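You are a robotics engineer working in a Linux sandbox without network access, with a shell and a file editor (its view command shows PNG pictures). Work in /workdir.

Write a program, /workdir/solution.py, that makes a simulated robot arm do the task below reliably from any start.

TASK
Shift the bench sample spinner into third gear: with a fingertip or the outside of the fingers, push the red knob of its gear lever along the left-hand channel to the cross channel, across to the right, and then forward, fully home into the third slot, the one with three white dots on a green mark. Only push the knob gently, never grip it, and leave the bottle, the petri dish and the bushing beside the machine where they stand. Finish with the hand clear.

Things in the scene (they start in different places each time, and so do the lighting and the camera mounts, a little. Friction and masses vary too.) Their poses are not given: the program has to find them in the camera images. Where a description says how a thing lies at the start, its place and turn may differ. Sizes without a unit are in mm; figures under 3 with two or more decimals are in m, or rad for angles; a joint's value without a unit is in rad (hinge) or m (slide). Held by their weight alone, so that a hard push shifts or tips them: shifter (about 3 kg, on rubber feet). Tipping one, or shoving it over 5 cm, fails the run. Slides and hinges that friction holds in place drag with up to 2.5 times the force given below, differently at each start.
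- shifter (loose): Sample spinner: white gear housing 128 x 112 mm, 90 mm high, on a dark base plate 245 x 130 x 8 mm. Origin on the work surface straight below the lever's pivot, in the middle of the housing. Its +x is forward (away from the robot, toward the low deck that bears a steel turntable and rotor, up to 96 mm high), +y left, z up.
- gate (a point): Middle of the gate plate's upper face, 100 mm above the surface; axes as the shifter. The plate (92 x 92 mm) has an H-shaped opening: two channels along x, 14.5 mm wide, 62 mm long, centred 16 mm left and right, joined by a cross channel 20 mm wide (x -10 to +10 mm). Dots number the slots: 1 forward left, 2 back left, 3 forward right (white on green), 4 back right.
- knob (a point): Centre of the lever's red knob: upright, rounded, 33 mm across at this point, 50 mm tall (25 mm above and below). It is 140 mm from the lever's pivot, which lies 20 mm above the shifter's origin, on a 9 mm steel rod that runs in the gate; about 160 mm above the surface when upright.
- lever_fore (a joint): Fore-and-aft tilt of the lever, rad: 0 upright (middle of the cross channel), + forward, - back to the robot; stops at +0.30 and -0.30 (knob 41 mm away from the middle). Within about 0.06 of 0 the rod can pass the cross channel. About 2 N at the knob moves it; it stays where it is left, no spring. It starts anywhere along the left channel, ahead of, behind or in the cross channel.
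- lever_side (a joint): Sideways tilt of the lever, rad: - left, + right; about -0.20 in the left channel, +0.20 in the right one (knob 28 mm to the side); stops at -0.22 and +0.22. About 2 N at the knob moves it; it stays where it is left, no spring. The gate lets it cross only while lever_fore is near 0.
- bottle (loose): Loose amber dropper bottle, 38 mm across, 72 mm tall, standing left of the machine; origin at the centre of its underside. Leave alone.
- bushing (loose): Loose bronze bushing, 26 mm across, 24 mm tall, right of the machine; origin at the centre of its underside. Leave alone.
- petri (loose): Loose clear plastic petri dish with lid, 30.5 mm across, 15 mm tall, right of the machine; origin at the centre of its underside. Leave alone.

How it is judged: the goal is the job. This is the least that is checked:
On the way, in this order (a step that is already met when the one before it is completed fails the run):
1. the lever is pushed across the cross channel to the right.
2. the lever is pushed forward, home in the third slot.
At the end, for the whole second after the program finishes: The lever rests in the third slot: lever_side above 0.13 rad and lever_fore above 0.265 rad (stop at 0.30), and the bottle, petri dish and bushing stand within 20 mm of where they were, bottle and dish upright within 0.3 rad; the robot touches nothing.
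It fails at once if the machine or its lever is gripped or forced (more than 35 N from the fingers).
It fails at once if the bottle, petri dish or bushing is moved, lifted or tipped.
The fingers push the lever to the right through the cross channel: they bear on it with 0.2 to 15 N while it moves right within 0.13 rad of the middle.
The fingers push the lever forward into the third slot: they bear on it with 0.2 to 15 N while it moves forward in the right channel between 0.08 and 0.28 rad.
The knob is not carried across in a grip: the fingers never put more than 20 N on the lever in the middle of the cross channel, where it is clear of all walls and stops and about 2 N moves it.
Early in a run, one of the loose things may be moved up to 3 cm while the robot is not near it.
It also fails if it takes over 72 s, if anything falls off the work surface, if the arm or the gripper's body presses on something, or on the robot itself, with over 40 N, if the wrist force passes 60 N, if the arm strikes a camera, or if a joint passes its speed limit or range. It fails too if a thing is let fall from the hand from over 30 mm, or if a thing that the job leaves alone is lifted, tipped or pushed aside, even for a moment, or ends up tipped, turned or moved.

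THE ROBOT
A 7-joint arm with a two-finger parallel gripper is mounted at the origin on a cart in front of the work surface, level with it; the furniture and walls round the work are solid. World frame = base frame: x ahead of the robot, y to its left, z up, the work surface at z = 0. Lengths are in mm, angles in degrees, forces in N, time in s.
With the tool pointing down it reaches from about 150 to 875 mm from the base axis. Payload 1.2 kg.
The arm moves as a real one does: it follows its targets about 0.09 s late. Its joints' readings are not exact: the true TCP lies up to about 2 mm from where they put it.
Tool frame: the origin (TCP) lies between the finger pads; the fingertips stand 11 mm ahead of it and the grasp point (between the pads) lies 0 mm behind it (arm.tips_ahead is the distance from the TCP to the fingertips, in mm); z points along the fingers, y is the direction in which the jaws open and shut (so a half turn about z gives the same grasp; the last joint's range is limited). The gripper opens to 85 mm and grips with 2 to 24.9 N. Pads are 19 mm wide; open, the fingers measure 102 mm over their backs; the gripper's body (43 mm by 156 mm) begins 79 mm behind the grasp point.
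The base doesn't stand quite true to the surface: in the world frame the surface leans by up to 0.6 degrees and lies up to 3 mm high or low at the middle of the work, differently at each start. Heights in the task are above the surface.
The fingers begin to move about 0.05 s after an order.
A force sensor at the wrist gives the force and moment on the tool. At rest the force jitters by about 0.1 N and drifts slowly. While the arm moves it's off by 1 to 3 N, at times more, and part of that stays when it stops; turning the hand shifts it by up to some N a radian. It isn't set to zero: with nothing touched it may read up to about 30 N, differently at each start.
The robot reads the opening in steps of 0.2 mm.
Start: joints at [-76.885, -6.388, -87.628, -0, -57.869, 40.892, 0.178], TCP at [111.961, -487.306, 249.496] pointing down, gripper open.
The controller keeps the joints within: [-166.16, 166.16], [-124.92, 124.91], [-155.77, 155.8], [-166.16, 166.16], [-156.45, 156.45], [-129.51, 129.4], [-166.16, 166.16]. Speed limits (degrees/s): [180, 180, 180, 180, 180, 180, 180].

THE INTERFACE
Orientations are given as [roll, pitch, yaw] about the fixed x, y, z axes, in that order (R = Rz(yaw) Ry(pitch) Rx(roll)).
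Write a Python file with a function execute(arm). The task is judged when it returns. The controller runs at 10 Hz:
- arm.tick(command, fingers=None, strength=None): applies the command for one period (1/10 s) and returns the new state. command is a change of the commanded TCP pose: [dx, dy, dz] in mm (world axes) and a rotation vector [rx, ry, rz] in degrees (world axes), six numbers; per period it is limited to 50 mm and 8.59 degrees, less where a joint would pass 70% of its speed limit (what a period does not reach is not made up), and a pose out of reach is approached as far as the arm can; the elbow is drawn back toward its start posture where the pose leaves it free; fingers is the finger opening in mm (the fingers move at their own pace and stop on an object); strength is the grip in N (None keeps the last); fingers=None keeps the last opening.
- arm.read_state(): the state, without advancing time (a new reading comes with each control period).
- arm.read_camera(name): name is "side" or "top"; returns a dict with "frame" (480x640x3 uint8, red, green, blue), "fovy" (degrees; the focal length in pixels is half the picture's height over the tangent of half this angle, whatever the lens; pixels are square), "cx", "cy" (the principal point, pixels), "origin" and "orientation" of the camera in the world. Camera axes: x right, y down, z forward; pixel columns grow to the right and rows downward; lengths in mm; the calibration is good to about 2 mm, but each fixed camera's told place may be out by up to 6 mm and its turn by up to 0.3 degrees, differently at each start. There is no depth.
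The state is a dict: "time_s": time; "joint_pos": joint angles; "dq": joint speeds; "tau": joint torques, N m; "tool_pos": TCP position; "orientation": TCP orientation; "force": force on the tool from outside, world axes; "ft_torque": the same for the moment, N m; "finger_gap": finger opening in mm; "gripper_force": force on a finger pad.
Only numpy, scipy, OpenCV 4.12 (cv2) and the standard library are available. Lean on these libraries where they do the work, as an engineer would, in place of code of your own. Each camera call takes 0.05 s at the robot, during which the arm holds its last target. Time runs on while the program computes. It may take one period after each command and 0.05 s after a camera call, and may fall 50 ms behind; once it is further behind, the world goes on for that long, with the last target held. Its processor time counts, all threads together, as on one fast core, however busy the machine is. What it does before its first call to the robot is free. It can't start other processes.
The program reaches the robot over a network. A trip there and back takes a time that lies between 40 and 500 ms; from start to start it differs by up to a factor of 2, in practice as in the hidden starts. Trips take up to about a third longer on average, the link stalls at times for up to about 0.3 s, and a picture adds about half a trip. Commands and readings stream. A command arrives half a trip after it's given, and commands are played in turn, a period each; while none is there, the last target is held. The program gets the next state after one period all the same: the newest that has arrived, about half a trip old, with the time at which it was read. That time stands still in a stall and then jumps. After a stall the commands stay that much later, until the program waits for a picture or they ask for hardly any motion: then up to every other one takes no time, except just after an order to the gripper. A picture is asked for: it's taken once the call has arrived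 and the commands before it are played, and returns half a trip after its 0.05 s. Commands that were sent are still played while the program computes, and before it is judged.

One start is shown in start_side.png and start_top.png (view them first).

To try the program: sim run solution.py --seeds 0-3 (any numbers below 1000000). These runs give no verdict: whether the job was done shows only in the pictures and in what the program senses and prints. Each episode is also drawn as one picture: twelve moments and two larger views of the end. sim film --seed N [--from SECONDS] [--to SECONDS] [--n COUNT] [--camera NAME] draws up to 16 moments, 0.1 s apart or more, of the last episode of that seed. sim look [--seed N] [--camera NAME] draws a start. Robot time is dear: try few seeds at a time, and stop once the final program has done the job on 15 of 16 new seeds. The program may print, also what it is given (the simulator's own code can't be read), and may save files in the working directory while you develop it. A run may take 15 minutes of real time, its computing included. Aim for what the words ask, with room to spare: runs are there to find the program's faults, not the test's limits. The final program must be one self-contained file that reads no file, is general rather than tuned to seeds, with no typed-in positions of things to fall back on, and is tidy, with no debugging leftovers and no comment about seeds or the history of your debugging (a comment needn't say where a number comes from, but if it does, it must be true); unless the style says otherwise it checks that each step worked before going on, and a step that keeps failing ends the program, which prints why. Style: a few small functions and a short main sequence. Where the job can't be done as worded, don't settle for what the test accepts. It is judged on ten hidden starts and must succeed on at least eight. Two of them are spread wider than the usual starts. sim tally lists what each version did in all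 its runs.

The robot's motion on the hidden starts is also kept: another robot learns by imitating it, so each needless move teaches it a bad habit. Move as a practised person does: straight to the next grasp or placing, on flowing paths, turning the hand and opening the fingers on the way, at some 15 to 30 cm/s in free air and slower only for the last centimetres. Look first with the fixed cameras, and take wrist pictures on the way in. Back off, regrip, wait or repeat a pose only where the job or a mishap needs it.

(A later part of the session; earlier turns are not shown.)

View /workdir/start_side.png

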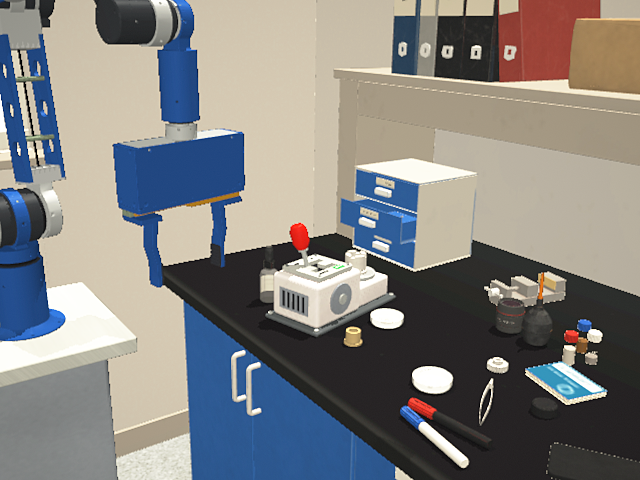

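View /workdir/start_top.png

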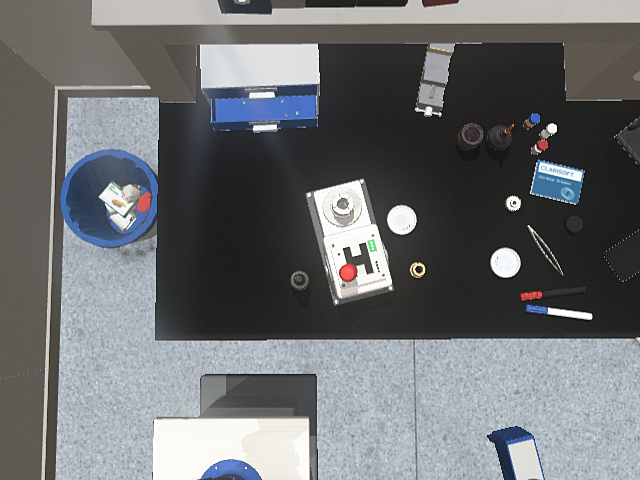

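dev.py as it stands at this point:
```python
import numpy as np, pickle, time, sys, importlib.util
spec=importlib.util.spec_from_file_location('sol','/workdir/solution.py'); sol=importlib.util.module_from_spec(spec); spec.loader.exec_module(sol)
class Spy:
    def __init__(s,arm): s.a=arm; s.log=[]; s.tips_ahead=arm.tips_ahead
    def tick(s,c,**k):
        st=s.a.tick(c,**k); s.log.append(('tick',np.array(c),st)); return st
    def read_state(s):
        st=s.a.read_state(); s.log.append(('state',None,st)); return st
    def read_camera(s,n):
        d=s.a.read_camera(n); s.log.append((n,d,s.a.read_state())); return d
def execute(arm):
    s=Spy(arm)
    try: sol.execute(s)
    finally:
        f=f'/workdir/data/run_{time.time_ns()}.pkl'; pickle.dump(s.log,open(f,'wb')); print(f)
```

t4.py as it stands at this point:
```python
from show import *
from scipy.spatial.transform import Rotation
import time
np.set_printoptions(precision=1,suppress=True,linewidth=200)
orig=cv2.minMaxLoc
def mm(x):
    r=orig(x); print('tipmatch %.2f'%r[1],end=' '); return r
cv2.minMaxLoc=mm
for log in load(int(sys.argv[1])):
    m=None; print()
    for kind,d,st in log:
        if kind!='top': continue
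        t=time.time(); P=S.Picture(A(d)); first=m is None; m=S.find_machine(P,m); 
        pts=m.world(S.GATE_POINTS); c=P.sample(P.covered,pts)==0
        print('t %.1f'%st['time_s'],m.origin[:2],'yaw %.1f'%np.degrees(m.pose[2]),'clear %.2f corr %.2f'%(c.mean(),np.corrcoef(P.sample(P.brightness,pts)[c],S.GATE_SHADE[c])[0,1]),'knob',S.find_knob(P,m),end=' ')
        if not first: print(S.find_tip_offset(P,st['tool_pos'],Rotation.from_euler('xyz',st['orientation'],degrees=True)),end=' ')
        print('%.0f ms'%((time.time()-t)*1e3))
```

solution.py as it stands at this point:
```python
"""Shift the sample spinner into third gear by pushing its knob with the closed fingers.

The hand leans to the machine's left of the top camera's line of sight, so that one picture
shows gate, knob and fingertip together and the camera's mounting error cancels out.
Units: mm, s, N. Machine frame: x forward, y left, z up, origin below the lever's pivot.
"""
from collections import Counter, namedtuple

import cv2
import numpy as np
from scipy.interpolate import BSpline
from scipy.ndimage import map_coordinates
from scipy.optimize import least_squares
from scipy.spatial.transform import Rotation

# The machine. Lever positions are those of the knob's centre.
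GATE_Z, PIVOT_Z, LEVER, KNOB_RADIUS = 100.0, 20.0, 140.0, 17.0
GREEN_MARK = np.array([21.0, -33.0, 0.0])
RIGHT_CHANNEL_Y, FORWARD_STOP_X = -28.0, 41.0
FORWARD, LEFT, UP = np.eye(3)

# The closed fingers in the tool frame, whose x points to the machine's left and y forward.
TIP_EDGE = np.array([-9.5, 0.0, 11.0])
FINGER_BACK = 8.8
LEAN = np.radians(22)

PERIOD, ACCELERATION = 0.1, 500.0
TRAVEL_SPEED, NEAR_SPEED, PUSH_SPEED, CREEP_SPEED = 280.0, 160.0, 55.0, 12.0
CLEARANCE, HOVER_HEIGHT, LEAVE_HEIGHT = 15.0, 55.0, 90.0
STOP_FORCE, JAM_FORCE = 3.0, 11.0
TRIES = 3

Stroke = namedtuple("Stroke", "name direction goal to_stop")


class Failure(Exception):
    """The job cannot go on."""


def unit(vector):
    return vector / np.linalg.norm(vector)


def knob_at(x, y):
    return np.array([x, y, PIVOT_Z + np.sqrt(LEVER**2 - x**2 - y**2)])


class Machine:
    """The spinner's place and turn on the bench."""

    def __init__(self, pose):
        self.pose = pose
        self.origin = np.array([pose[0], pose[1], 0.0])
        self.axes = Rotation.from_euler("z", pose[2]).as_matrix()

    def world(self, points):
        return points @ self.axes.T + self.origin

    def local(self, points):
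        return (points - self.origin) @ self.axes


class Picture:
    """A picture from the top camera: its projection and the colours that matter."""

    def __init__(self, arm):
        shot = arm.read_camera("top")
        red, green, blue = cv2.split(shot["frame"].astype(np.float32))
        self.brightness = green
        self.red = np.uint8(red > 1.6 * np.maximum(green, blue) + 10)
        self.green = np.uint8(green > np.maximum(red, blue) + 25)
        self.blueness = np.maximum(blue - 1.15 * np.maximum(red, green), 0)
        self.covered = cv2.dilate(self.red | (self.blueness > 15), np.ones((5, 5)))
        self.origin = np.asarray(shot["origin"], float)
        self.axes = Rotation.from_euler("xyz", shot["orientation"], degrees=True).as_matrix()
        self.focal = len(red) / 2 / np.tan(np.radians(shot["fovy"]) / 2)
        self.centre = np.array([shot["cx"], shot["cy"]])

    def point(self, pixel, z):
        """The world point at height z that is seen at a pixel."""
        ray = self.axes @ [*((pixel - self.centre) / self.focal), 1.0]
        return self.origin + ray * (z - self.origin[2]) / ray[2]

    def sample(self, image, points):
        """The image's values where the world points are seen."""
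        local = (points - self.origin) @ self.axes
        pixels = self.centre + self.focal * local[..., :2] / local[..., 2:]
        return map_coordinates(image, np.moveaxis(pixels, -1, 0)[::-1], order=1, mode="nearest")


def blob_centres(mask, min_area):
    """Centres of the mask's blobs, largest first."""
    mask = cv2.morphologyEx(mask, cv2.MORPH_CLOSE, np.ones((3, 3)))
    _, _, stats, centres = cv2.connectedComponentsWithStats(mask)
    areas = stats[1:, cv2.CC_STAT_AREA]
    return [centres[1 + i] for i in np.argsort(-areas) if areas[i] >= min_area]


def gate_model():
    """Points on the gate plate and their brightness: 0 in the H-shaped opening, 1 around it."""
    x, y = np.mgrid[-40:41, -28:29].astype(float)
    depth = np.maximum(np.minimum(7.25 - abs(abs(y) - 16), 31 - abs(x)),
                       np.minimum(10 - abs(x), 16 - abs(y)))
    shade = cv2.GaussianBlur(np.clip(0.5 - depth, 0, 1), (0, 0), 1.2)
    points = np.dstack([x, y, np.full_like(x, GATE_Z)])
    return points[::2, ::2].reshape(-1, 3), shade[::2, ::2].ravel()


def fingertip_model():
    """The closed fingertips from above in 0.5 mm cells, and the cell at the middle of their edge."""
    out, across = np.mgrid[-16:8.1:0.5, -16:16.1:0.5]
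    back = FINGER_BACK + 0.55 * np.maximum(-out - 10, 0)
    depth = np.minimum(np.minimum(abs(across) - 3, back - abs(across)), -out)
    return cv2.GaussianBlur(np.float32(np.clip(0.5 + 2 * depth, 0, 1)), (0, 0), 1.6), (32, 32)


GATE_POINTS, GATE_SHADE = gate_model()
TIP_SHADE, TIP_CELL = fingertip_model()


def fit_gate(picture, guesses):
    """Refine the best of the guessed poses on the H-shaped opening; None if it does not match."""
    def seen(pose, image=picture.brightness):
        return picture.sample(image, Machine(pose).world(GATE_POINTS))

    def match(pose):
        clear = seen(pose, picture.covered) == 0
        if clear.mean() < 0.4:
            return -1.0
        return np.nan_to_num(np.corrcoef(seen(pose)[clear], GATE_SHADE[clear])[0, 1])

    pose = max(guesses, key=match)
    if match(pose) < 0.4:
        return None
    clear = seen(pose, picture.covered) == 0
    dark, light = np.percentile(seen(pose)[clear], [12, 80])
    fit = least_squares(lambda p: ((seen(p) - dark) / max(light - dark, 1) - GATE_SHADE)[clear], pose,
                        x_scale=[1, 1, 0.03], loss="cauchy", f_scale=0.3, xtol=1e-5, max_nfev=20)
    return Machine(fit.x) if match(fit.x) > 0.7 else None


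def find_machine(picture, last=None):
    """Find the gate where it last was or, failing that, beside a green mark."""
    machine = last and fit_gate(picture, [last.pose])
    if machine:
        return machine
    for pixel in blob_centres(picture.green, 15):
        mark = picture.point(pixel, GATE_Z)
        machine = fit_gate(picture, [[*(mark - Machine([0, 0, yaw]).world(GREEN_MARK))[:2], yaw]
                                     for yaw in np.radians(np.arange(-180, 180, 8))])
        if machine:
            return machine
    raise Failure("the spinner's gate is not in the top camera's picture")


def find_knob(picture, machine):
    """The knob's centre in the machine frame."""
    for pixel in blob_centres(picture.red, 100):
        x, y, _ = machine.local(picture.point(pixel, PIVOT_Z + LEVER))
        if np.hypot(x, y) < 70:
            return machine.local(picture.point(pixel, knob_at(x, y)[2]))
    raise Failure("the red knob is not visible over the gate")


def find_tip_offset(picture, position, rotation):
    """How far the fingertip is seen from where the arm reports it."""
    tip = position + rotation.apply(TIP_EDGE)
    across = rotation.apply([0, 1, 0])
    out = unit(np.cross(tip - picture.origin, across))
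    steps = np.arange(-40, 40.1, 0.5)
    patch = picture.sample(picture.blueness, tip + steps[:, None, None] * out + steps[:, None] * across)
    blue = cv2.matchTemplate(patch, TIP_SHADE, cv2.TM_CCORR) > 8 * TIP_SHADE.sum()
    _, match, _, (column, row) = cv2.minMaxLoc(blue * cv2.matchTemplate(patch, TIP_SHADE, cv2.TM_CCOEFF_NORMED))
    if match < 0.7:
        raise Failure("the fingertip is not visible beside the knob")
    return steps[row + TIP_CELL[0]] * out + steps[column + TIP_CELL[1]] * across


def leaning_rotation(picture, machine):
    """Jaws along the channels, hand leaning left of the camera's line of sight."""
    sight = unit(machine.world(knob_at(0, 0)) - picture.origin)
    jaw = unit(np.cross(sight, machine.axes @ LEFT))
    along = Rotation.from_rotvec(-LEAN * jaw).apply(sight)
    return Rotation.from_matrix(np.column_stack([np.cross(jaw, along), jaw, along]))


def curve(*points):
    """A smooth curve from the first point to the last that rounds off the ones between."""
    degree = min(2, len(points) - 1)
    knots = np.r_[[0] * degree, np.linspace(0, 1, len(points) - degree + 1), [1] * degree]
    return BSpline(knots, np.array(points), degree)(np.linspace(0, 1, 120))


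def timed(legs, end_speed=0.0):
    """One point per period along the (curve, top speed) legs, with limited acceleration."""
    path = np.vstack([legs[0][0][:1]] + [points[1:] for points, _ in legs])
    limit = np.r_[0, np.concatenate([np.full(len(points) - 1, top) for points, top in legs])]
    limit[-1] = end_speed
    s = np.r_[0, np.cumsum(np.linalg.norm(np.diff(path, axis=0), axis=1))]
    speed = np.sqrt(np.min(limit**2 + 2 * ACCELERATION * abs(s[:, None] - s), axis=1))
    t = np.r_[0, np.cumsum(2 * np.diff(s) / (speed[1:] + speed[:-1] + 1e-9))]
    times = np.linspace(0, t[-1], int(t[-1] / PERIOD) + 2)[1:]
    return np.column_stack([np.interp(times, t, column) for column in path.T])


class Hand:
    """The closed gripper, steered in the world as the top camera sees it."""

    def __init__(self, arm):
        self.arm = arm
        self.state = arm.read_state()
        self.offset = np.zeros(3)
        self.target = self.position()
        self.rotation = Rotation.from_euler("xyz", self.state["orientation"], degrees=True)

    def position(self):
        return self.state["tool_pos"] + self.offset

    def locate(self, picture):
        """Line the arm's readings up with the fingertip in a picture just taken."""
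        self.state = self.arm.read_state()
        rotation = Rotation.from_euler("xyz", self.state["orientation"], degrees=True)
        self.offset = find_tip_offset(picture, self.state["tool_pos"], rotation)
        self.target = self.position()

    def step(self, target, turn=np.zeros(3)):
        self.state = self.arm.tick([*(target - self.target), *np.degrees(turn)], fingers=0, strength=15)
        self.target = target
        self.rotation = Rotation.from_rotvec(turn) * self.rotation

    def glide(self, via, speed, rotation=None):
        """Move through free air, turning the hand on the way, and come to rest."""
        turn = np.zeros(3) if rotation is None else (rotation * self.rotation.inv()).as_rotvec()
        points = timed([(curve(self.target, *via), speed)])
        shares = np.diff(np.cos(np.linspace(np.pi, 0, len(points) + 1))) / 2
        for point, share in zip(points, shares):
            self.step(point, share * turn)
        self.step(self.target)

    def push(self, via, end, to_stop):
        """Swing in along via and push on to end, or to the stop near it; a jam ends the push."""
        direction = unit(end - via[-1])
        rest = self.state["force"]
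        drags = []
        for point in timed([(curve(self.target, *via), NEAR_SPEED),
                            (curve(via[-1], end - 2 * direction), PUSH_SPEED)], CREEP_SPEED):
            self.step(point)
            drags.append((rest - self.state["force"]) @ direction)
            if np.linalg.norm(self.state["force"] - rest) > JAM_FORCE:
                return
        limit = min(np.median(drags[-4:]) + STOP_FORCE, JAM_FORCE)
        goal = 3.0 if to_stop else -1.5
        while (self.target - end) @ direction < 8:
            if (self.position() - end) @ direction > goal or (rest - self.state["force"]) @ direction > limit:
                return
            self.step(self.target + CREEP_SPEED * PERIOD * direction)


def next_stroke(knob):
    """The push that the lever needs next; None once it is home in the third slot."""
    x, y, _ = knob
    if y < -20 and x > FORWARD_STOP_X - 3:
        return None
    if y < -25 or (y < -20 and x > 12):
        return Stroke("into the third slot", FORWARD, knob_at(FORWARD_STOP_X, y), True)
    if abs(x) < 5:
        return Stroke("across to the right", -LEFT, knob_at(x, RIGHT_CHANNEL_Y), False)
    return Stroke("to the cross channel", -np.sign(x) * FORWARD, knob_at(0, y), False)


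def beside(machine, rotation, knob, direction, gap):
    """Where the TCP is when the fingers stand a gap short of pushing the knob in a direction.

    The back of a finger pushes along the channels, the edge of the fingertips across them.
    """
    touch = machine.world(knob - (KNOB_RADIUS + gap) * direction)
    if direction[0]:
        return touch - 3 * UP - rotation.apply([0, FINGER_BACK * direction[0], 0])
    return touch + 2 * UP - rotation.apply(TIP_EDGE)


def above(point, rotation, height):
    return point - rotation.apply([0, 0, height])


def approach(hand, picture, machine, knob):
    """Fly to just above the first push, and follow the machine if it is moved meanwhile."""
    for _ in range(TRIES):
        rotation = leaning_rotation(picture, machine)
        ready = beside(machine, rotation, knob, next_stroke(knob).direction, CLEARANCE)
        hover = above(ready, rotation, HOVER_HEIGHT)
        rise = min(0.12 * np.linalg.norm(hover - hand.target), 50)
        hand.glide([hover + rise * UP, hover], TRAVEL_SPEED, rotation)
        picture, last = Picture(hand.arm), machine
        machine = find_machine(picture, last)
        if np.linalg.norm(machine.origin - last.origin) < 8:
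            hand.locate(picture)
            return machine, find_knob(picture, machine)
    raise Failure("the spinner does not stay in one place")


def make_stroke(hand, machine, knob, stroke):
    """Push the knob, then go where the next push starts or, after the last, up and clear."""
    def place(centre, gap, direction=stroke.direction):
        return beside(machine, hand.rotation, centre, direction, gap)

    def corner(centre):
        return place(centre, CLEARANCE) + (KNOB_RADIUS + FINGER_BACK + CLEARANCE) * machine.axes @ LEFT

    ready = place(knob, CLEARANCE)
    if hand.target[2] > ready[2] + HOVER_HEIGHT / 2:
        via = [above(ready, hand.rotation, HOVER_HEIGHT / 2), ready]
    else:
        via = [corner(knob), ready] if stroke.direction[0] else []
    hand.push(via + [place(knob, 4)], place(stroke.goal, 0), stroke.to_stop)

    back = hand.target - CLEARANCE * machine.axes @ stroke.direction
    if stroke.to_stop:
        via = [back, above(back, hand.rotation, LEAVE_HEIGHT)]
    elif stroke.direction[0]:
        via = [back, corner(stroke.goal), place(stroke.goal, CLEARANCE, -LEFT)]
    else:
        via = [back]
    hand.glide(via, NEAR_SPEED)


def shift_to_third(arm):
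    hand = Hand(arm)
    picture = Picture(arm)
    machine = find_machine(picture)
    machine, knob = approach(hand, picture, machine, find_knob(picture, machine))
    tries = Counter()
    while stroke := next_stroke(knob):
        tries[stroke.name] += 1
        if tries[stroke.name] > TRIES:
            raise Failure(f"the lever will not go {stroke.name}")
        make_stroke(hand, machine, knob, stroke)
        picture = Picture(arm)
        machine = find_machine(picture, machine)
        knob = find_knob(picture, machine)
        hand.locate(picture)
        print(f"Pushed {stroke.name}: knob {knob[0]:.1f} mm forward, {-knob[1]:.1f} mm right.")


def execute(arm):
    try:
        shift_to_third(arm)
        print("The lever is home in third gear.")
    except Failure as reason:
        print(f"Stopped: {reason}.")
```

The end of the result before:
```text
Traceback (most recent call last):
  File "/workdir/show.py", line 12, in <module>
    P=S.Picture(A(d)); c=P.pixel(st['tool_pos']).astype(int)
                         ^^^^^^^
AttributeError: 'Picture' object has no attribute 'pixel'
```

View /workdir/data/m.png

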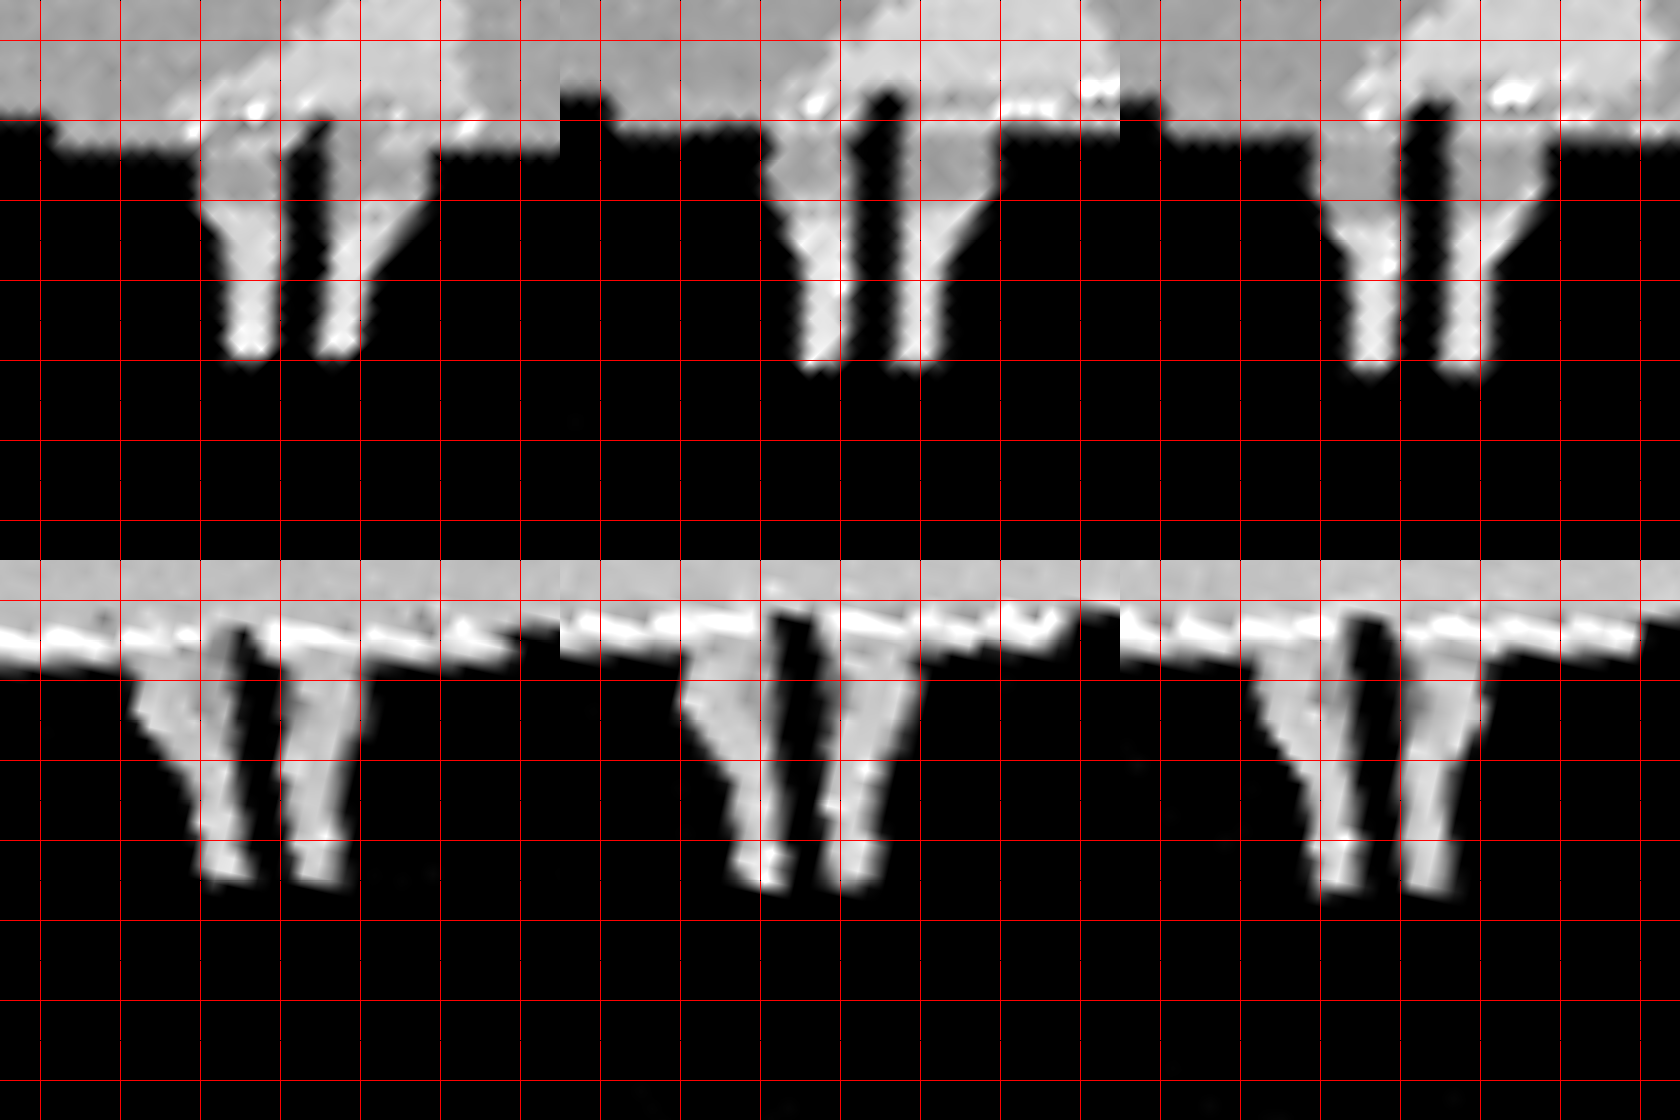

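```bash
cd /workdir; cat > show.py <<'E'
import pickle,glob,sys,numpy as np,cv2, solution as S
class A:
    def __init__(s,d): s.d=d
    def read_camera(s,n): return s.d
def load(n): return [pickle.load(open(f,'rb')) for f in sorted(glob.glob('data/run*'))[-n:]]
if __name__=='__main__':
  rows=[]; k=float(sys.argv[2]) if len(sys.argv)>2 else 2.5
  for log in load(int(sys.argv[1])):
    row=[]; m=None
    for kind,d,st in log:
        if kind=='top':
            P=S.Picture(A(d)); m=S.find_machine(P,m)
            X,Y=np.meshgrid(np.arange(80,-80,-1/k),np.arange(90,-60,-1/k),indexing='ij'); pts=m.world(np.dstack([X,Y,0*X+100]))
            im=np.dstack([P.sample(d['frame'][...,i],pts) for i in range(3)])
            H=((abs(abs(Y)-16)<7.25)&(abs(X)<31))|((abs(X)<10)&(abs(Y)<16))
            cv2.drawContours(im,cv2.findContours(H.astype(np.uint8),0,1)[0],-1,(255,255,0),1); row.append(im)
    rows.append(np.hstack(([0*row[0]]*5+row)[-5:]))
  if len(rows)>8:
    rows+=[0*rows[0]]*(len(rows)%2); rows=[np.hstack(rows[i:i+2]) for i in range(0,len(rows),2)]
  cv2.imwrite('data/m.png',np.vstack(rows)[...,::-1])
E
python3 show.py 2
```

View /workdir/data/m.png

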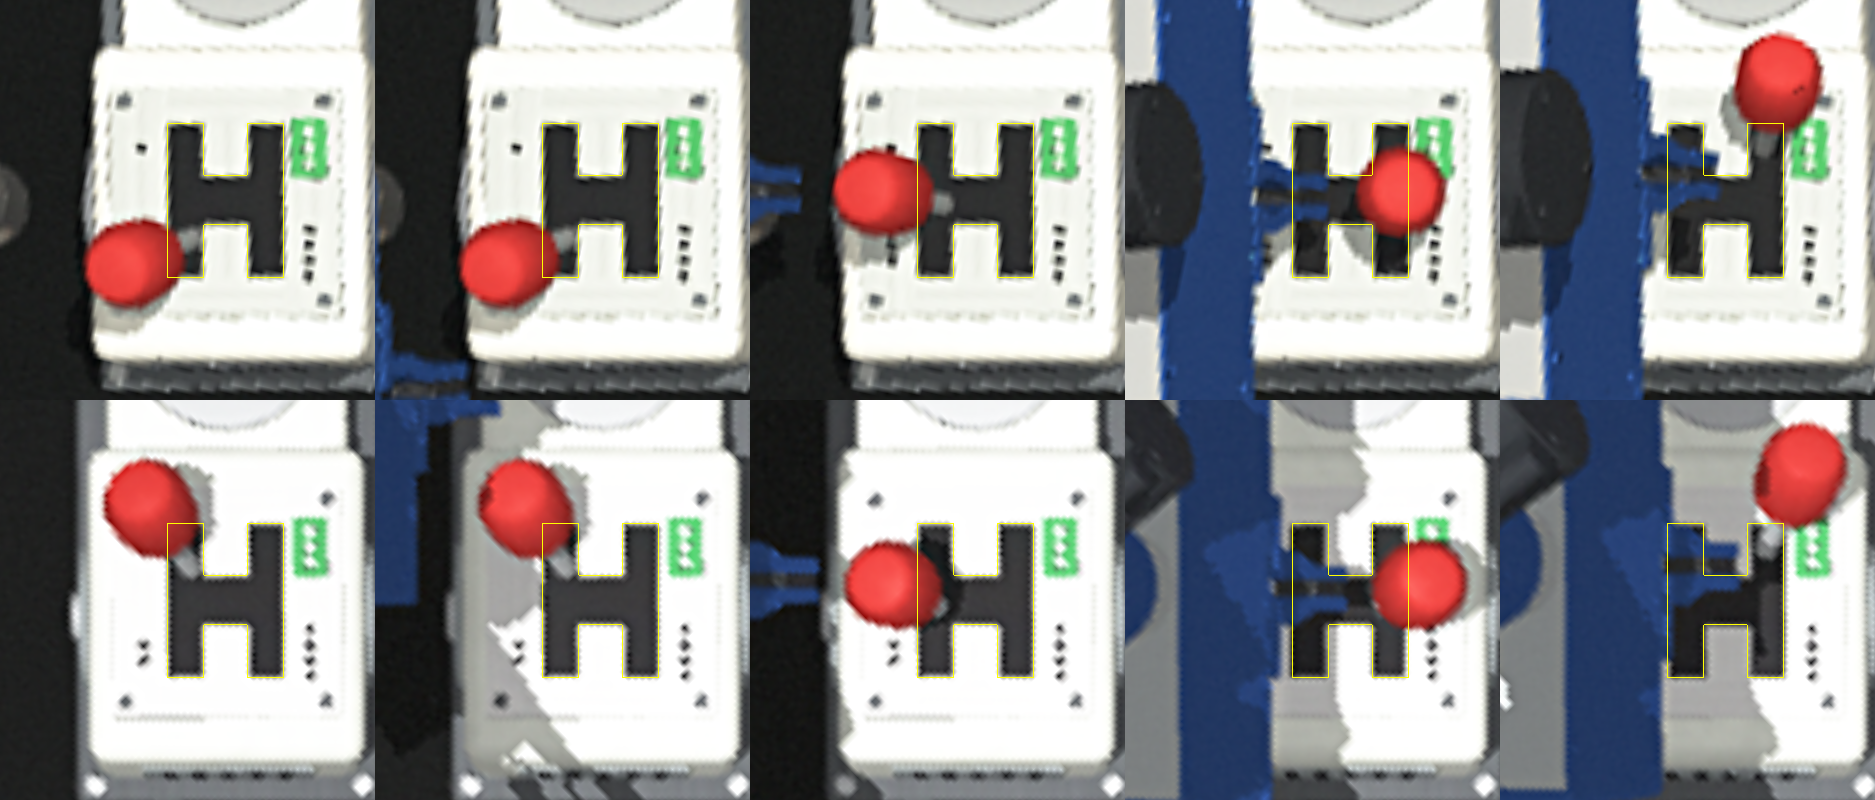

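```bash
cd /workdir; python3 - <<'E'
s=open('solution.py').read()
def rep(a,b):
    global s
    assert a in s,a
    s=s.replace(a,b)
rep('''    """Find the gate where it last was or, failing that, beside a green mark."""
    machine = last and fit_gate(picture, [last.pose])
    if machine:
        return machine
''','''    """Find the gate where it last was or, failing that, beside a green mark."""
    machine = last and fit_gate(picture, [last.pose])
    if machine:
        # The hand's shadow shifts the fit a little, so a small change is not believed.
        return machine if np.linalg.norm(machine.origin - last.origin) > 2.5 else last
''')
rep("clear.mean() < 0.4","clear.mean() < 0.3")
rep("15.0, 55.0, 90.0","15.0, 65.0, 90.0")
rep("STOP_FORCE, JAM_FORCE = 3.0, 11.0","STOP_FORCE, JAM_FORCE = 2.5, 11.0")
rep('''    path = np.vstack([legs[0][0][:1]] + [points[1:] for points, _ in legs])
    limit = np.r_[0, np.concatenate([np.full(len(points) - 1, top) for points, top in legs])]
    limit[-1] = end_speed
''','''    path = np.vstack([legs[0][0][:1]] + [points[1:] for points, _ in legs])
    limit = np.concatenate([[0]] + [np.minimum(top, corner_speeds(points))[1:] for points, top in legs])
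    limit[-1] = end_speed
''')
rep('''def timed(''','''def corner_speeds(points):
    """The speed at each point of a curve at which its bend takes up the acceleration allowed."""
    first = np.gradient(points, axis=0)
    bend = np.linalg.norm(np.cross(first, np.gradient(first, axis=0)), axis=1)
    return np.sqrt(ACCELERATION * np.linalg.norm(first, axis=1)**3 / (bend + 1e-12))


def timed(''')
rep('''    The back of a finger pushes along the channels, the edge of the fingertips across them.
    """
    touch = machine.world(knob - (KNOB_RADIUS + gap) * direction)
    if direction[0]:
        return touch - 3 * UP - rotation.apply([0, FINGER_BACK * direction[0], 0])
    return touch + 2 * UP - rotation.apply(TIP_EDGE)
''','''    The back of a finger pushes along the channels, the edge of the fingertips across them.
    The touched side of the knob rises as the lever tilts away, and the fingers rise with it.
    """
    rise = KNOB_RADIUS * (knob @ direction) / LEVER
    touch = machine.world(knob - (KNOB_RADIUS + gap) * direction + rise * UP)
    if direction[0]:
        return touch - 4 * UP - rotation.apply([0, FINGER_BACK * direction[0], 0])
    return touch - rotation.apply(TIP_EDGE)
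''')
rep('''    back = hand.target - CLEARANCE * machine.axes @ stroke.direction
    if stroke.to_stop:
        via = [back, above(back, hand.rotation, LEAVE_HEIGHT)]
    elif stroke.direction[0]:
        via = [back, corner(stroke.goal), place(stroke.goal, CLEARANCE, -LEFT)]
    else:
        via = [back]
    hand.glide(via, NEAR_SPEED)
''','''    via = [hand.target - gap * machine.axes @ stroke.direction for gap in (5, CLEARANCE + 2)]
    if stroke.to_stop:
        via += [above(via[-1], hand.rotation, LEAVE_HEIGHT)]
    elif stroke.direction[0]:
        via += [corner(stroke.goal), place(stroke.goal, CLEARANCE, -LEFT)]
    hand.glide(via, NEAR_SPEED)
''')
open('solution.py','w').write(s)
E
mkdir -p looks; for s in $(seq 100 139); do f=$(sim look --seed $s --camera top | sed 's/picture: //'); cp $f looks/$s.png; done
cat > t6.py <<'E'
from show import *
np.set_printoptions(precision=1,suppress=True,linewidth=200)
base=dict(fovy=38.817,cx=312.45,cy=237.2,origin=[398,-178,1435],orientation=[-175.3,0,-90.5])
rng=np.random.default_rng(0); bad=0
for f in sorted(glob.glob('looks/*'))+['start_top.png']:
    im=cv2.imread(f)[...,::-1]
    P=S.Picture(A(dict(base,frame=im))); m=S.find_machine(P); k=S.find_knob(P,m); worst=0
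    for g in ([.55]*3,[1.3]*3,[1.1,1,.8],[.85,1,1.15],[.6,.7,.8]):
        try:
            P2=S.Picture(A(dict(base,frame=np.clip(im*np.array(g)+rng.normal(0,3,im.shape),0,255).astype(np.uint8)))); m2=S.find_machine(P2); worst=max(worst,abs(S.find_knob(P2,m2)-k).max())
        except S.Failure as e: print('   FAIL',g,e)
    print(f,m.origin[:2],'%.0f'%np.degrees(m.pose[2]),k,'%.1f'%worst)
E
python3 t6.py
```

```text
looks/100.png [538.7 -10.4] 16 [ 43.6  29.6 150.5] 4.5
looks/101.png [ 503.8 -144.7] -5 [ -6.4  26.5 157.3] 1.1
looks/102.png [546.8 -35. ] -12 [ 31.3  30.3 153.5] 4.3
looks/103.png [ 523.5 -222.3] -14 [-17.   28.7 155.9] 0.3
looks/104.png [566.1 -92.1] -22 [-10.2  30.5 156.4] 0.3
looks/105.png [463.9 -14. ] 1 [ -2.9  27.3 157.4] 0.5
looks/106.png [ 528.5 -271.8] -31 [ 18.6  28.9 155.8] 0.3
looks/107.png [ 524.5 -213.3] 14 [-14.8  28.9 156.1] 0.4
looks/108.png [456.8 -30.7] -4 [-10.1  29.9 156.5] 0.4
looks/109.png [ 393.6 -140.5] 3 [ 37.   28.  152.2] 0.3
looks/110.png [514.9 -69. ] 21 [ -2.2  26.7 157.4] 0.2
looks/111.png [ 581.7 -252.5] -13 [-14.3  29.3 156.1] 0.2
looks/112.png [ 534.7 -176.6] -32 [-22.   28.9 155.2] 0.2
looks/113.png [500.5 -94.8] 23 [ 23.4  26.6 155.6] 1.6
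looks/114.png [ 510.7 -213.5] 21 [ 25.7  28.3 154.7] 0.3
looks/115.png [ 406.4 -234.8] -1 [ 12.1  28.7 156.5] 2.1
looks/116.png [ 473.4 -106.9] 32 [ 35.3  27.4 152.9] 2.9
looks/117.png [456.6 -98.8] -16 [ 12.3  28.7 156.6] 0.3
looks/118.png [483.1 -51.4] -4 [  1.3  26.9 157.4] 1.2
looks/119.png [477.2 -58. ] -4 [-26.6  28.5 154.6] 0.3
looks/120.png [ 530.6 -269.1] 17 [  1.5  27.8 157.2] 0.5
looks/121.png [ 408.4 -101.9] -5 [ 18.   27.  156.3] 3.2
looks/122.png [ 448.8 -152.6] -5 [-18.2  30.5 155.5] 2.8
looks/123.png [ 552.1 -257.2] -33 [ 32.7  27.9 153.5] 0.5
looks/124.png [ 492.8 -145.2] -6 [ 13.9  28.7 156.4] 0.3
looks/125.png [ 442.8 -156.8] -20 [-18.6  31.8 155.1] 3.1
looks/126.png [530.6 -98.8] 35 [-30.2  27.7 153.8] 0.4
looks/127.png [ 578.  -293.4] 13 [  6.8  29.2 156.7] 0.5
looks/128.png [434.  -40.4] 30 [ 37.1  28.9 152.3] 0.3
looks/129.png [ 538.  -210.8] 13 [ 23.3  27.1 155.4] 0.5
looks/130.png [ 603.  -289.1] -11 [ -1.4  26.9 157.4] 0.3
looks/131.png [ 515.3 -165.4] -43 [ 32.9  29.6 153.1] 0.4
looks/132.png [440.5 -10. ] 32 [ 19.5  27.3 156.1] 0.3
looks/133.png [ 487.4 -171.7] 3 [ 22.5  27.7 155.5] 1.3
looks/134.png [ 530.6 -212.6] -5 [-16.7  29.5 155.8] 0.5
looks/135.png [ 469.5 -153.1] 25 [ 35.5  27.3 152.8] 1.6
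looks/136.png [ 417.  -112.8] 23 [ 17.2  29.  155.9] 3.2
looks/137.png [ 543.6 -146.6] -7 [ 14.1  28.5 156.4] 0.4
   FAIL [0.85, 1, 1.15] the red knob is not visible over the gate
   FAIL [0.6, 0.7, 0.8] the red knob is not visible over the gate
looks/138.png [ 448.6 -147.9] -4 [-15.1  28.4 156.3] 0.9
looks/139.png [ 478.6 -242.6] -15 [ 12.1  28.  156.7] 1.1
start_top.png [ 462.1 -267.5] 15 [-18.3  28.2 155.8] 0.3
```

```bash
cd /workdir; cat > t7.py <<'E'
from show import *
base=dict(fovy=38.817,cx=312.45,cy=237.2,origin=[398,-178,1435],orientation=[-175.3,0,-90.5])
o=[];o2=[]
for n in (100,102,116,121,122,125,136,138):
    im=cv2.imread(f'looks/{n}.png')[...,::-1].copy(); P=S.Picture(A(dict(base,frame=im))); m=S.find_machine(P)
    c=min(S.blob_centres(P.red,50),key=lambda c:np.linalg.norm(P.point(c,150)-m.origin)).astype(int)
    sl=np.s_[c[1]-14:c[1]+15,c[0]-14:c[0]+15]; print(n,im[c[1],c[0]-10:c[0]+11:3].tolist())
    o.append(im[sl]); o2.append(np.dstack([P.red[sl]*255]*3))
cv2.imwrite('data/m.png',cv2.resize(np.vstack([np.hstack(o),np.hstack(o2)]),None,fx=8,fy=8,interpolation=0)[...,::-1])
E
python3 t7.py
```

View /workdir/data/m.png

```text
100 [[123, 129, 128], [232, 86, 85], [237, 96, 94], [244, 102, 100], [249, 106, 105], [180, 85, 86], [145, 83, 84]]
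102 [[52, 46, 48], [209, 70, 67], [226, 83, 80], [241, 103, 101], [170, 59, 58], [127, 58, 57], [90, 38, 36]]
116 [[120, 91, 87], [235, 82, 80], [240, 85, 83], [241, 93, 90], [231, 81, 81], [182, 71, 72], [146, 66, 66]]
121 [[255, 255, 255], [246, 90, 88], [247, 98, 94], [249, 102, 99], [249, 100, 98], [189, 80, 78], [138, 73, 72]]
122 [[241, 243, 237], [144, 53, 53], [237, 96, 92], [242, 100, 97], [246, 114, 109], [234, 95, 92], [157, 83, 81]]
125 [[121, 122, 116], [204, 60, 59], [228, 80, 77], [234, 89, 86], [235, 97, 94], [181, 70, 71], [126, 67, 66]]
136 [[255, 255, 255], [252, 84, 81], [249, 95, 91], [249, 104, 101], [249, 120, 115], [218, 90, 90], [170, 87, 87]]
138 [[255, 255, 255], [238, 100, 97], [247, 114, 111], [250, 119, 115], [253, 132, 128], [244, 115, 111], [192, 106, 104]]
```

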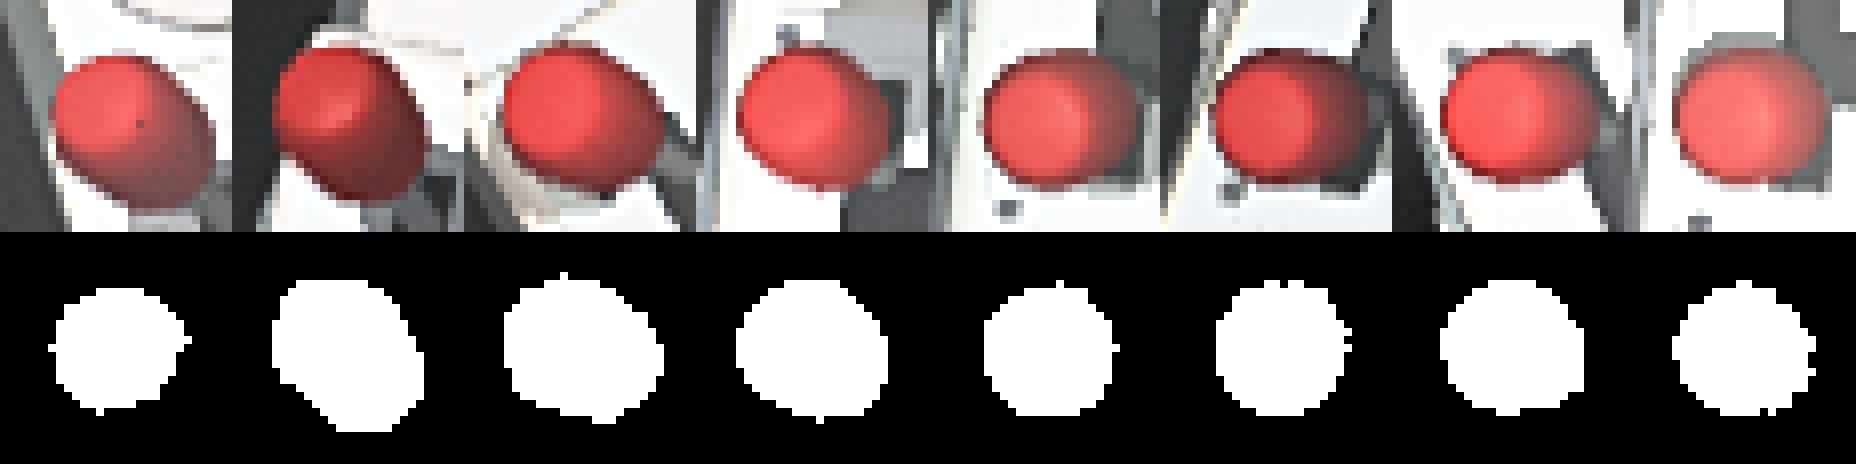

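```bash
cd /workdir; python3 - <<'E'
s=open('solution.py').read()
s=s.replace("np.uint8(red > 1.6 * np.maximum(green, blue) + 10)","np.uint8((red > 1.1 * green + 14) & (red - green > 1.5 * abs(green - blue)))")
open('solution.py','w').write(s)
E
python3 t6.py | awk '{printf "%s | ", $0; if (NR%2==0) print ""}'; echo; python3 t7.py >/dev/null; sim run dev.py --seeds 100-105 | grep -v drawn; python3 t4.py 6
```

View /workdir/data/m.png

```text
looks/100.png [538.7 -10.4] 16 [ 38.8  26.7 152.4] 1.9 | looks/101.png [ 503.8 -144.7] -5 [ -6.5  26.6 157.3] 1.2 | 
looks/102.png [546.8 -35. ] -12 [ 31.1  29.8 153.6] 0.5 | looks/103.png [ 523.5 -222.3] -14 [-17.1  28.8 155.9] 0.4 | 
looks/104.png [566.1 -92.1] -22 [-10.2  30.5 156.3] 0.3 | looks/105.png [463.9 -14. ] 1 [ -2.8  27.7 157.3] 0.2 | 
looks/106.png [ 528.5 -271.8] -31 [ 18.4  29.1 155.8] 0.4 | looks/107.png [ 524.4 -213.4] 14 [-14.4  29.2 156.1] 0.2 | 
looks/108.png [456.8 -30.7] -4 [-10.3  29.9 156.5] 0.2 | looks/109.png [ 393.6 -140.5] 3 [ 37.4  28.  152.1] 0.6 | 
looks/110.png [514.9 -69. ] 21 [ -2.6  26.8 157.4] 0.3 | looks/111.png [ 581.7 -252.5] -13 [-14.2  29.5 156.1] 0.2 | 
looks/112.png [ 534.7 -176.6] -32 [-22.4  29.2 155.1] 0.4 | looks/113.png [500.5 -94.8] 23 [ 23.3  26.8 155.6] 0.4 | 
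looks/114.png [ 510.7 -213.5] 21 [ 25.7  28.4 154.7] 0.3 | looks/115.png [ 406.4 -234.8] -1 [ 11.1  28.1 156.7] 1.0 | 
looks/116.png [ 473.5 -106.8] 31 [ 35.2  27.3 153. ] 0.2 | looks/117.png [456.6 -98.8] -16 [ 12.3  28.8 156.5] 0.2 | 
looks/118.png [483.1 -51.5] -4 [  1.2  26.9 157.4] 1.2 | looks/119.png [477.2 -58. ] -4 [-26.5  28.6 154.6] 0.4 | 
looks/120.png [ 530.7 -269.2] 17 [  1.5  27.7 157.2] 0.5 | looks/121.png [ 408.4 -101.8] -5 [ 18.1  26.6 156.3] 0.5 | 
looks/122.png [ 448.8 -152.6] -5 [-17.6  28.4 156. ] 0.4 | looks/123.png [ 552.1 -257.2] -33 [ 32.8  28.  153.5] 0.2 | 
looks/124.png [ 492.8 -145.2] -6 [ 13.7  28.8 156.4] 0.2 | looks/125.png [ 442.8 -156.8] -20 [-18.2  30.  155.6] 1.1 | 
looks/126.png [530.6 -98.8] 35 [-30.1  27.5 153.8] 0.2 | looks/127.png [ 578.  -293.4] 13 [  6.5  29.2 156.7] 0.3 | 
looks/128.png [434.  -40.4] 30 [ 36.7  28.8 152.4] 0.3 | looks/129.png [ 538.  -210.8] 13 [ 23.4  27.3 155.4] 0.9 | 
looks/130.png [ 603.  -289.2] -11 [ -1.7  26.8 157.4] 0.2 | looks/131.png [ 515.3 -165.4] -43 [ 32.7  29.1 153.3] 0.9 | 
looks/132.png [440.5 -10.2] 32 [ 19.4  27.8 156. ] 0.4 | looks/133.png [ 487.4 -171.7] 3 [ 22.7  27.8 155.4] 0.2 | 
looks/134.png [ 530.6 -212.6] -5 [-16.4  29.5 155.8] 0.3 | looks/135.png [ 469.5 -153.1] 25 [ 35.3  27.2 152.9] 0.2 | 
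looks/136.png [ 417.1 -112.7] 23 [ 16.6  28.2 156.2] 0.4 | looks/137.png [ 543.6 -146.6] -7 [ 13.8  28.8 156.4] 0.3 | 
looks/138.png [ 448.5 -147.9] -4 [-14.2  27.5 156.6] 0.2 | looks/139.png [ 478.6 -242.6] -15 [ 12.   27.9 156.7] 0.3 | 
start_top.png [ 462.1 -267.5] 14 [-18.5  28.1 155.8] 0.3 | 
seed 100: ran (14.68 s, 0.05 s of it while the program computed)
  peaks (forces smoothed over 0.04 s; joint_speed as a share of its limit): {'wrist_N': 7.21, 'joint_speed': 0.28}
  printed:
    Pushed to the cross channel: knob -1.1 mm forward, -29.2 mm right.
    Pushed across to the right: knob -0.8 mm forward, 26.9 mm right.
    Pushed into the third slot: knob 42.6 mm forward, 25.0 mm right.
    The lever is home in third gear.
    /workdir/data/run_1799215188554271700.pkl
seed 101: ran (16.33 s)
  peaks (forces smoothed over 0.04 s; joint_speed as a share of its limit): {'wrist_N': 8.22, 'joint_speed': 0.37}
  printed:
    Pushed to the cross channel: knob -5.2 mm forward, -28.8 mm right.
    Pushed to the cross channel: knob -3.0 mm forward, -28.6 mm right.
    Pushed across to the right: knob -3.8 mm forward, 28.9 mm right.
    Pushed into the third slot: knob 40.9 mm forward, 27.5 mm right.
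    The lever is home in third gear.
    /workdir/data/run_1799215186604509986.pkl
seed 102: ran (14.63 s)
  peaks (forces smoothed over 0.04 s; joint_speed as a share of its limit): {'wrist_N': 9.25, 'joint_speed': 0.31}
  printed:
    Pushed to the cross channel: knob -0.3 mm forward, -28.8 mm right.
    Pushed across to the right: knob 0.9 mm forward, 27.4 mm right.
    Pushed into the third slot: knob 41.9 mm forward, 26.6 mm right.
    The lever is home in third gear.
    /workdir/data/run_1799215183616695385.pkl
seed 103: ran (13.02 s)
  peaks (forces smoothed over 0.04 s; joint_speed as a share of its limit): {'wrist_N': 8.19, 'joint_speed': 0.39}
  printed:
    Pushed to the cross channel: knob -0.9 mm forward, -27.9 mm right.
    Pushed across to the right: knob -1.4 mm forward, 26.5 mm right.
    Pushed into the third slot: knob 41.4 mm forward, 26.8 mm right.
    The lever is home in third gear.
    /workdir/data/run_1799215182074717046.pkl
seed 104: ran (16.4 s)
  peaks (forces smoothed over 0.04 s; joint_speed as a share of its limit): {'wrist_N': 8.29, 'joint_speed': 0.37}
  printed:
    Pushed to the cross channel: knob -5.5 mm forward, -28.4 mm right.
    Pushed to the cross channel: knob -2.9 mm forward, -28.4 mm right.
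    Pushed across to the right: knob -2.4 mm forward, 27.1 mm right.
    Pushed into the third slot: knob 42.3 mm forward, 26.0 mm right.
    The lever is home in third gear.
    /workdir/data/run_1799215199361879336.pkl
seed 105: ran (11.49 s)
  peaks (forces smoothed over 0.04 s; joint_speed as a share of its limit): {'wrist_N': 7.38, 'joint_speed': 0.35}
  printed:
    Pushed across to the right: knob -2.7 mm forward, 27.2 mm right.
    Pushed into the third slot: knob 42.3 mm forward, 26.6 mm right.
    The lever is home in third gear.
    /workdir/data/run_1799215197681381246.pkl
6 run

t 0.1 [ 545.2 -222.5] yaw -13.7 clear 0.83 corr 0.98 knob [-18.7  28.2 155.8] 24 ms
t 2.8 [ 545.2 -222.5] yaw -13.7 clear 0.83 corr 0.98 knob [-18.7  28.4 155.8] tipmatch 0.95 [-0.  12.4  0. ] 11 ms
t 5.8 [ 545.2 -222.5] yaw -13.7 clear 0.82 corr 0.98 knob [ -0.9  27.9 157.2] tipmatch 0.97 [ 0.4 12.2  0.2] 11 ms
t 8.1 [ 545.2 -222.5] yaw -13.7 clear 0.53 corr 0.96 knob [ -1.4 -26.5 157.5] tipmatch 0.97 [-2.   8.2 -0.5] 9 ms
t 11.7 [ 545.2 -222.5] yaw -13.7 clear 0.63 corr 0.97 knob [ 41.4 -26.8 151.5] tipmatch 0.97 [ 0.7 11.2 -0.3] 9 ms

t 0.1 [554.7 -11.9] yaw -13.3 clear 0.93 corr 0.92 knob [ 32.   29.2 153.5] 18 ms
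t 3.6 [554.7 -11.9] yaw -13.3 clear 0.92 corr 0.85 knob [ 31.7  28.9 153.7] tipmatch 0.96 [5.9 3.6 1.3] 13 ms
t 7.0 [554.7 -11.9] yaw -13.3 clear 0.90 corr 0.90 knob [ -0.3  28.8 157.1] tipmatch 0.97 [6.2 5.1 1.7] 10 ms
t 9.2 [554.7 -11.9] yaw -13.3 clear 0.60 corr 0.71 knob [  0.9 -27.4 157.2] tipmatch 0.95 [5.5 3.8 1.1] 10 ms
t 13.3 [554.7 -11.9] yaw -13.3 clear 0.70 corr 0.88 knob [ 41.9 -26.6 151. ] tipmatch 0.97 [6.6 4.5 1.3] 8 ms

t 0.1 [ 519.1 -151.8] yaw -3.2 clear 0.83 corr 0.98 knob [ -9.   28.5 156.8] 19 ms
t 2.9 [ 519.1 -151.8] yaw -3.2 clear 0.83 corr 0.98 knob [ -9.   28.5 156.8] tipmatch 0.94 [-0.4  1.  -0. ] 8 ms
t 5.5 [ 519.1 -151.8] yaw -3.2 clear 0.84 corr 0.98 knob [ -5.2  28.8 156.9] tipmatch 0.96 [0.1 1.5 0.1] 8 ms
t 8.3 [ 519.1 -151.8] yaw -3.2 clear 0.83 corr 0.98 knob [ -3.   28.6 157. ] tipmatch 0.97 [0.6 1.  0.1] 9 ms
t 11.0 [ 519.1 -151.8] yaw -3.2 clear 0.59 corr 0.97 knob [ -3.8 -28.9 156.9] tipmatch 0.97 [1.1 0.9 0.1] 13 ms
t 15.0 [ 519.1 -151.8] yaw -3.2 clear 0.52 corr 0.97 knob [ 40.9 -27.5 151.4] tipmatch 0.96 [0.6 1.5 0.1] 10 ms

t 0.1 [542.8 -35.7] yaw 17.1 clear 0.94 corr 0.97 knob [ 38.2  28.2 152.2] 41 ms
t 3.7 [542.8 -35.7] yaw 17.1 clear 0.94 corr 0.97 knob [ 38.   28.3 152.3] tipmatch 0.90 [-2.2 -7.5 -1.2] 8 ms
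t 6.9 [542.8 -35.7] yaw 17.1 clear 0.87 corr 0.96 knob [ -1.1  29.2 157. ] tipmatch 0.94 [-2.5 -8.1 -1.5] 12 ms
t 9.2 [542.8 -35.7] yaw 17.1 clear 0.65 corr 0.85 knob [ -0.8 -26.9 157.4] tipmatch 0.94 [-1.8 -7.3 -1.1] 11 ms
t 13.3 [542.8 -35.7] yaw 17.1 clear 0.63 corr 0.83 knob [ 42.6 -25.  151.4] tipmatch 0.94 [-2.2 -7.5 -1.1] 14 ms

t 0.1 [470.2  12.7] yaw -0.8 clear 0.88 corr 0.98 knob [ -3.1  27.7 157.3] 19 ms
t 3.5 [470.2  12.7] yaw -0.8 clear 0.88 corr 0.98 knob [ -3.3  27.8 157.3] tipmatch 0.95 [5.5 9.3 2.2] 8 ms
t 6.4 [470.2  12.7] yaw -0.8 clear 0.60 corr 0.90 knob [ -2.7 -27.2 157.2] tipmatch 0.98 [4.5 7.4 1.2] 7 ms
t 10.2 [470.2  12.7] yaw -0.8 clear 0.69 corr 0.93 knob [ 42.3 -26.6 150.8] tipmatch 0.97 [6.  9.4 1.5] 8 ms

t 0.1 [556.3 -79.8] yaw -22.0 clear 0.89 corr 0.97 knob [ -9.9  28.3 156.8] 18 ms
t 3.3 [556.3 -79.8] yaw -22.0 clear 0.89 corr 0.97 knob [ -9.9  28.3 156.8] tipmatch 0.97 [-7.5  1.4 -0.9] 8 ms
t 5.9 [556.3 -79.8] yaw -22.0 clear 0.89 corr 0.97 knob [ -5.5  28.4 157.1] tipmatch 0.98 [-6.6  2.1 -0.7] 7 ms
t 8.7 [556.3 -79.8] yaw -22.0 clear 0.89 corr 0.97 knob [ -2.9  28.4 157.1] tipmatch 0.97 [-7.1  2.3 -0.8] 6 ms
t 11.1 [556.3 -79.8] yaw -22.0 clear 0.60 corr 0.94 knob [ -2.4 -27.1 157.3] tipmatch 0.97 [-7.2  0.7 -0.9] 8 ms
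t 15.1 [556.3 -79.8] yaw -22.0 clear 0.67 corr 0.90 knob [ 42.3 -26.  151.1] tipmatch 0.98 [-5.4  1.1 -0.6] 9 ms
```

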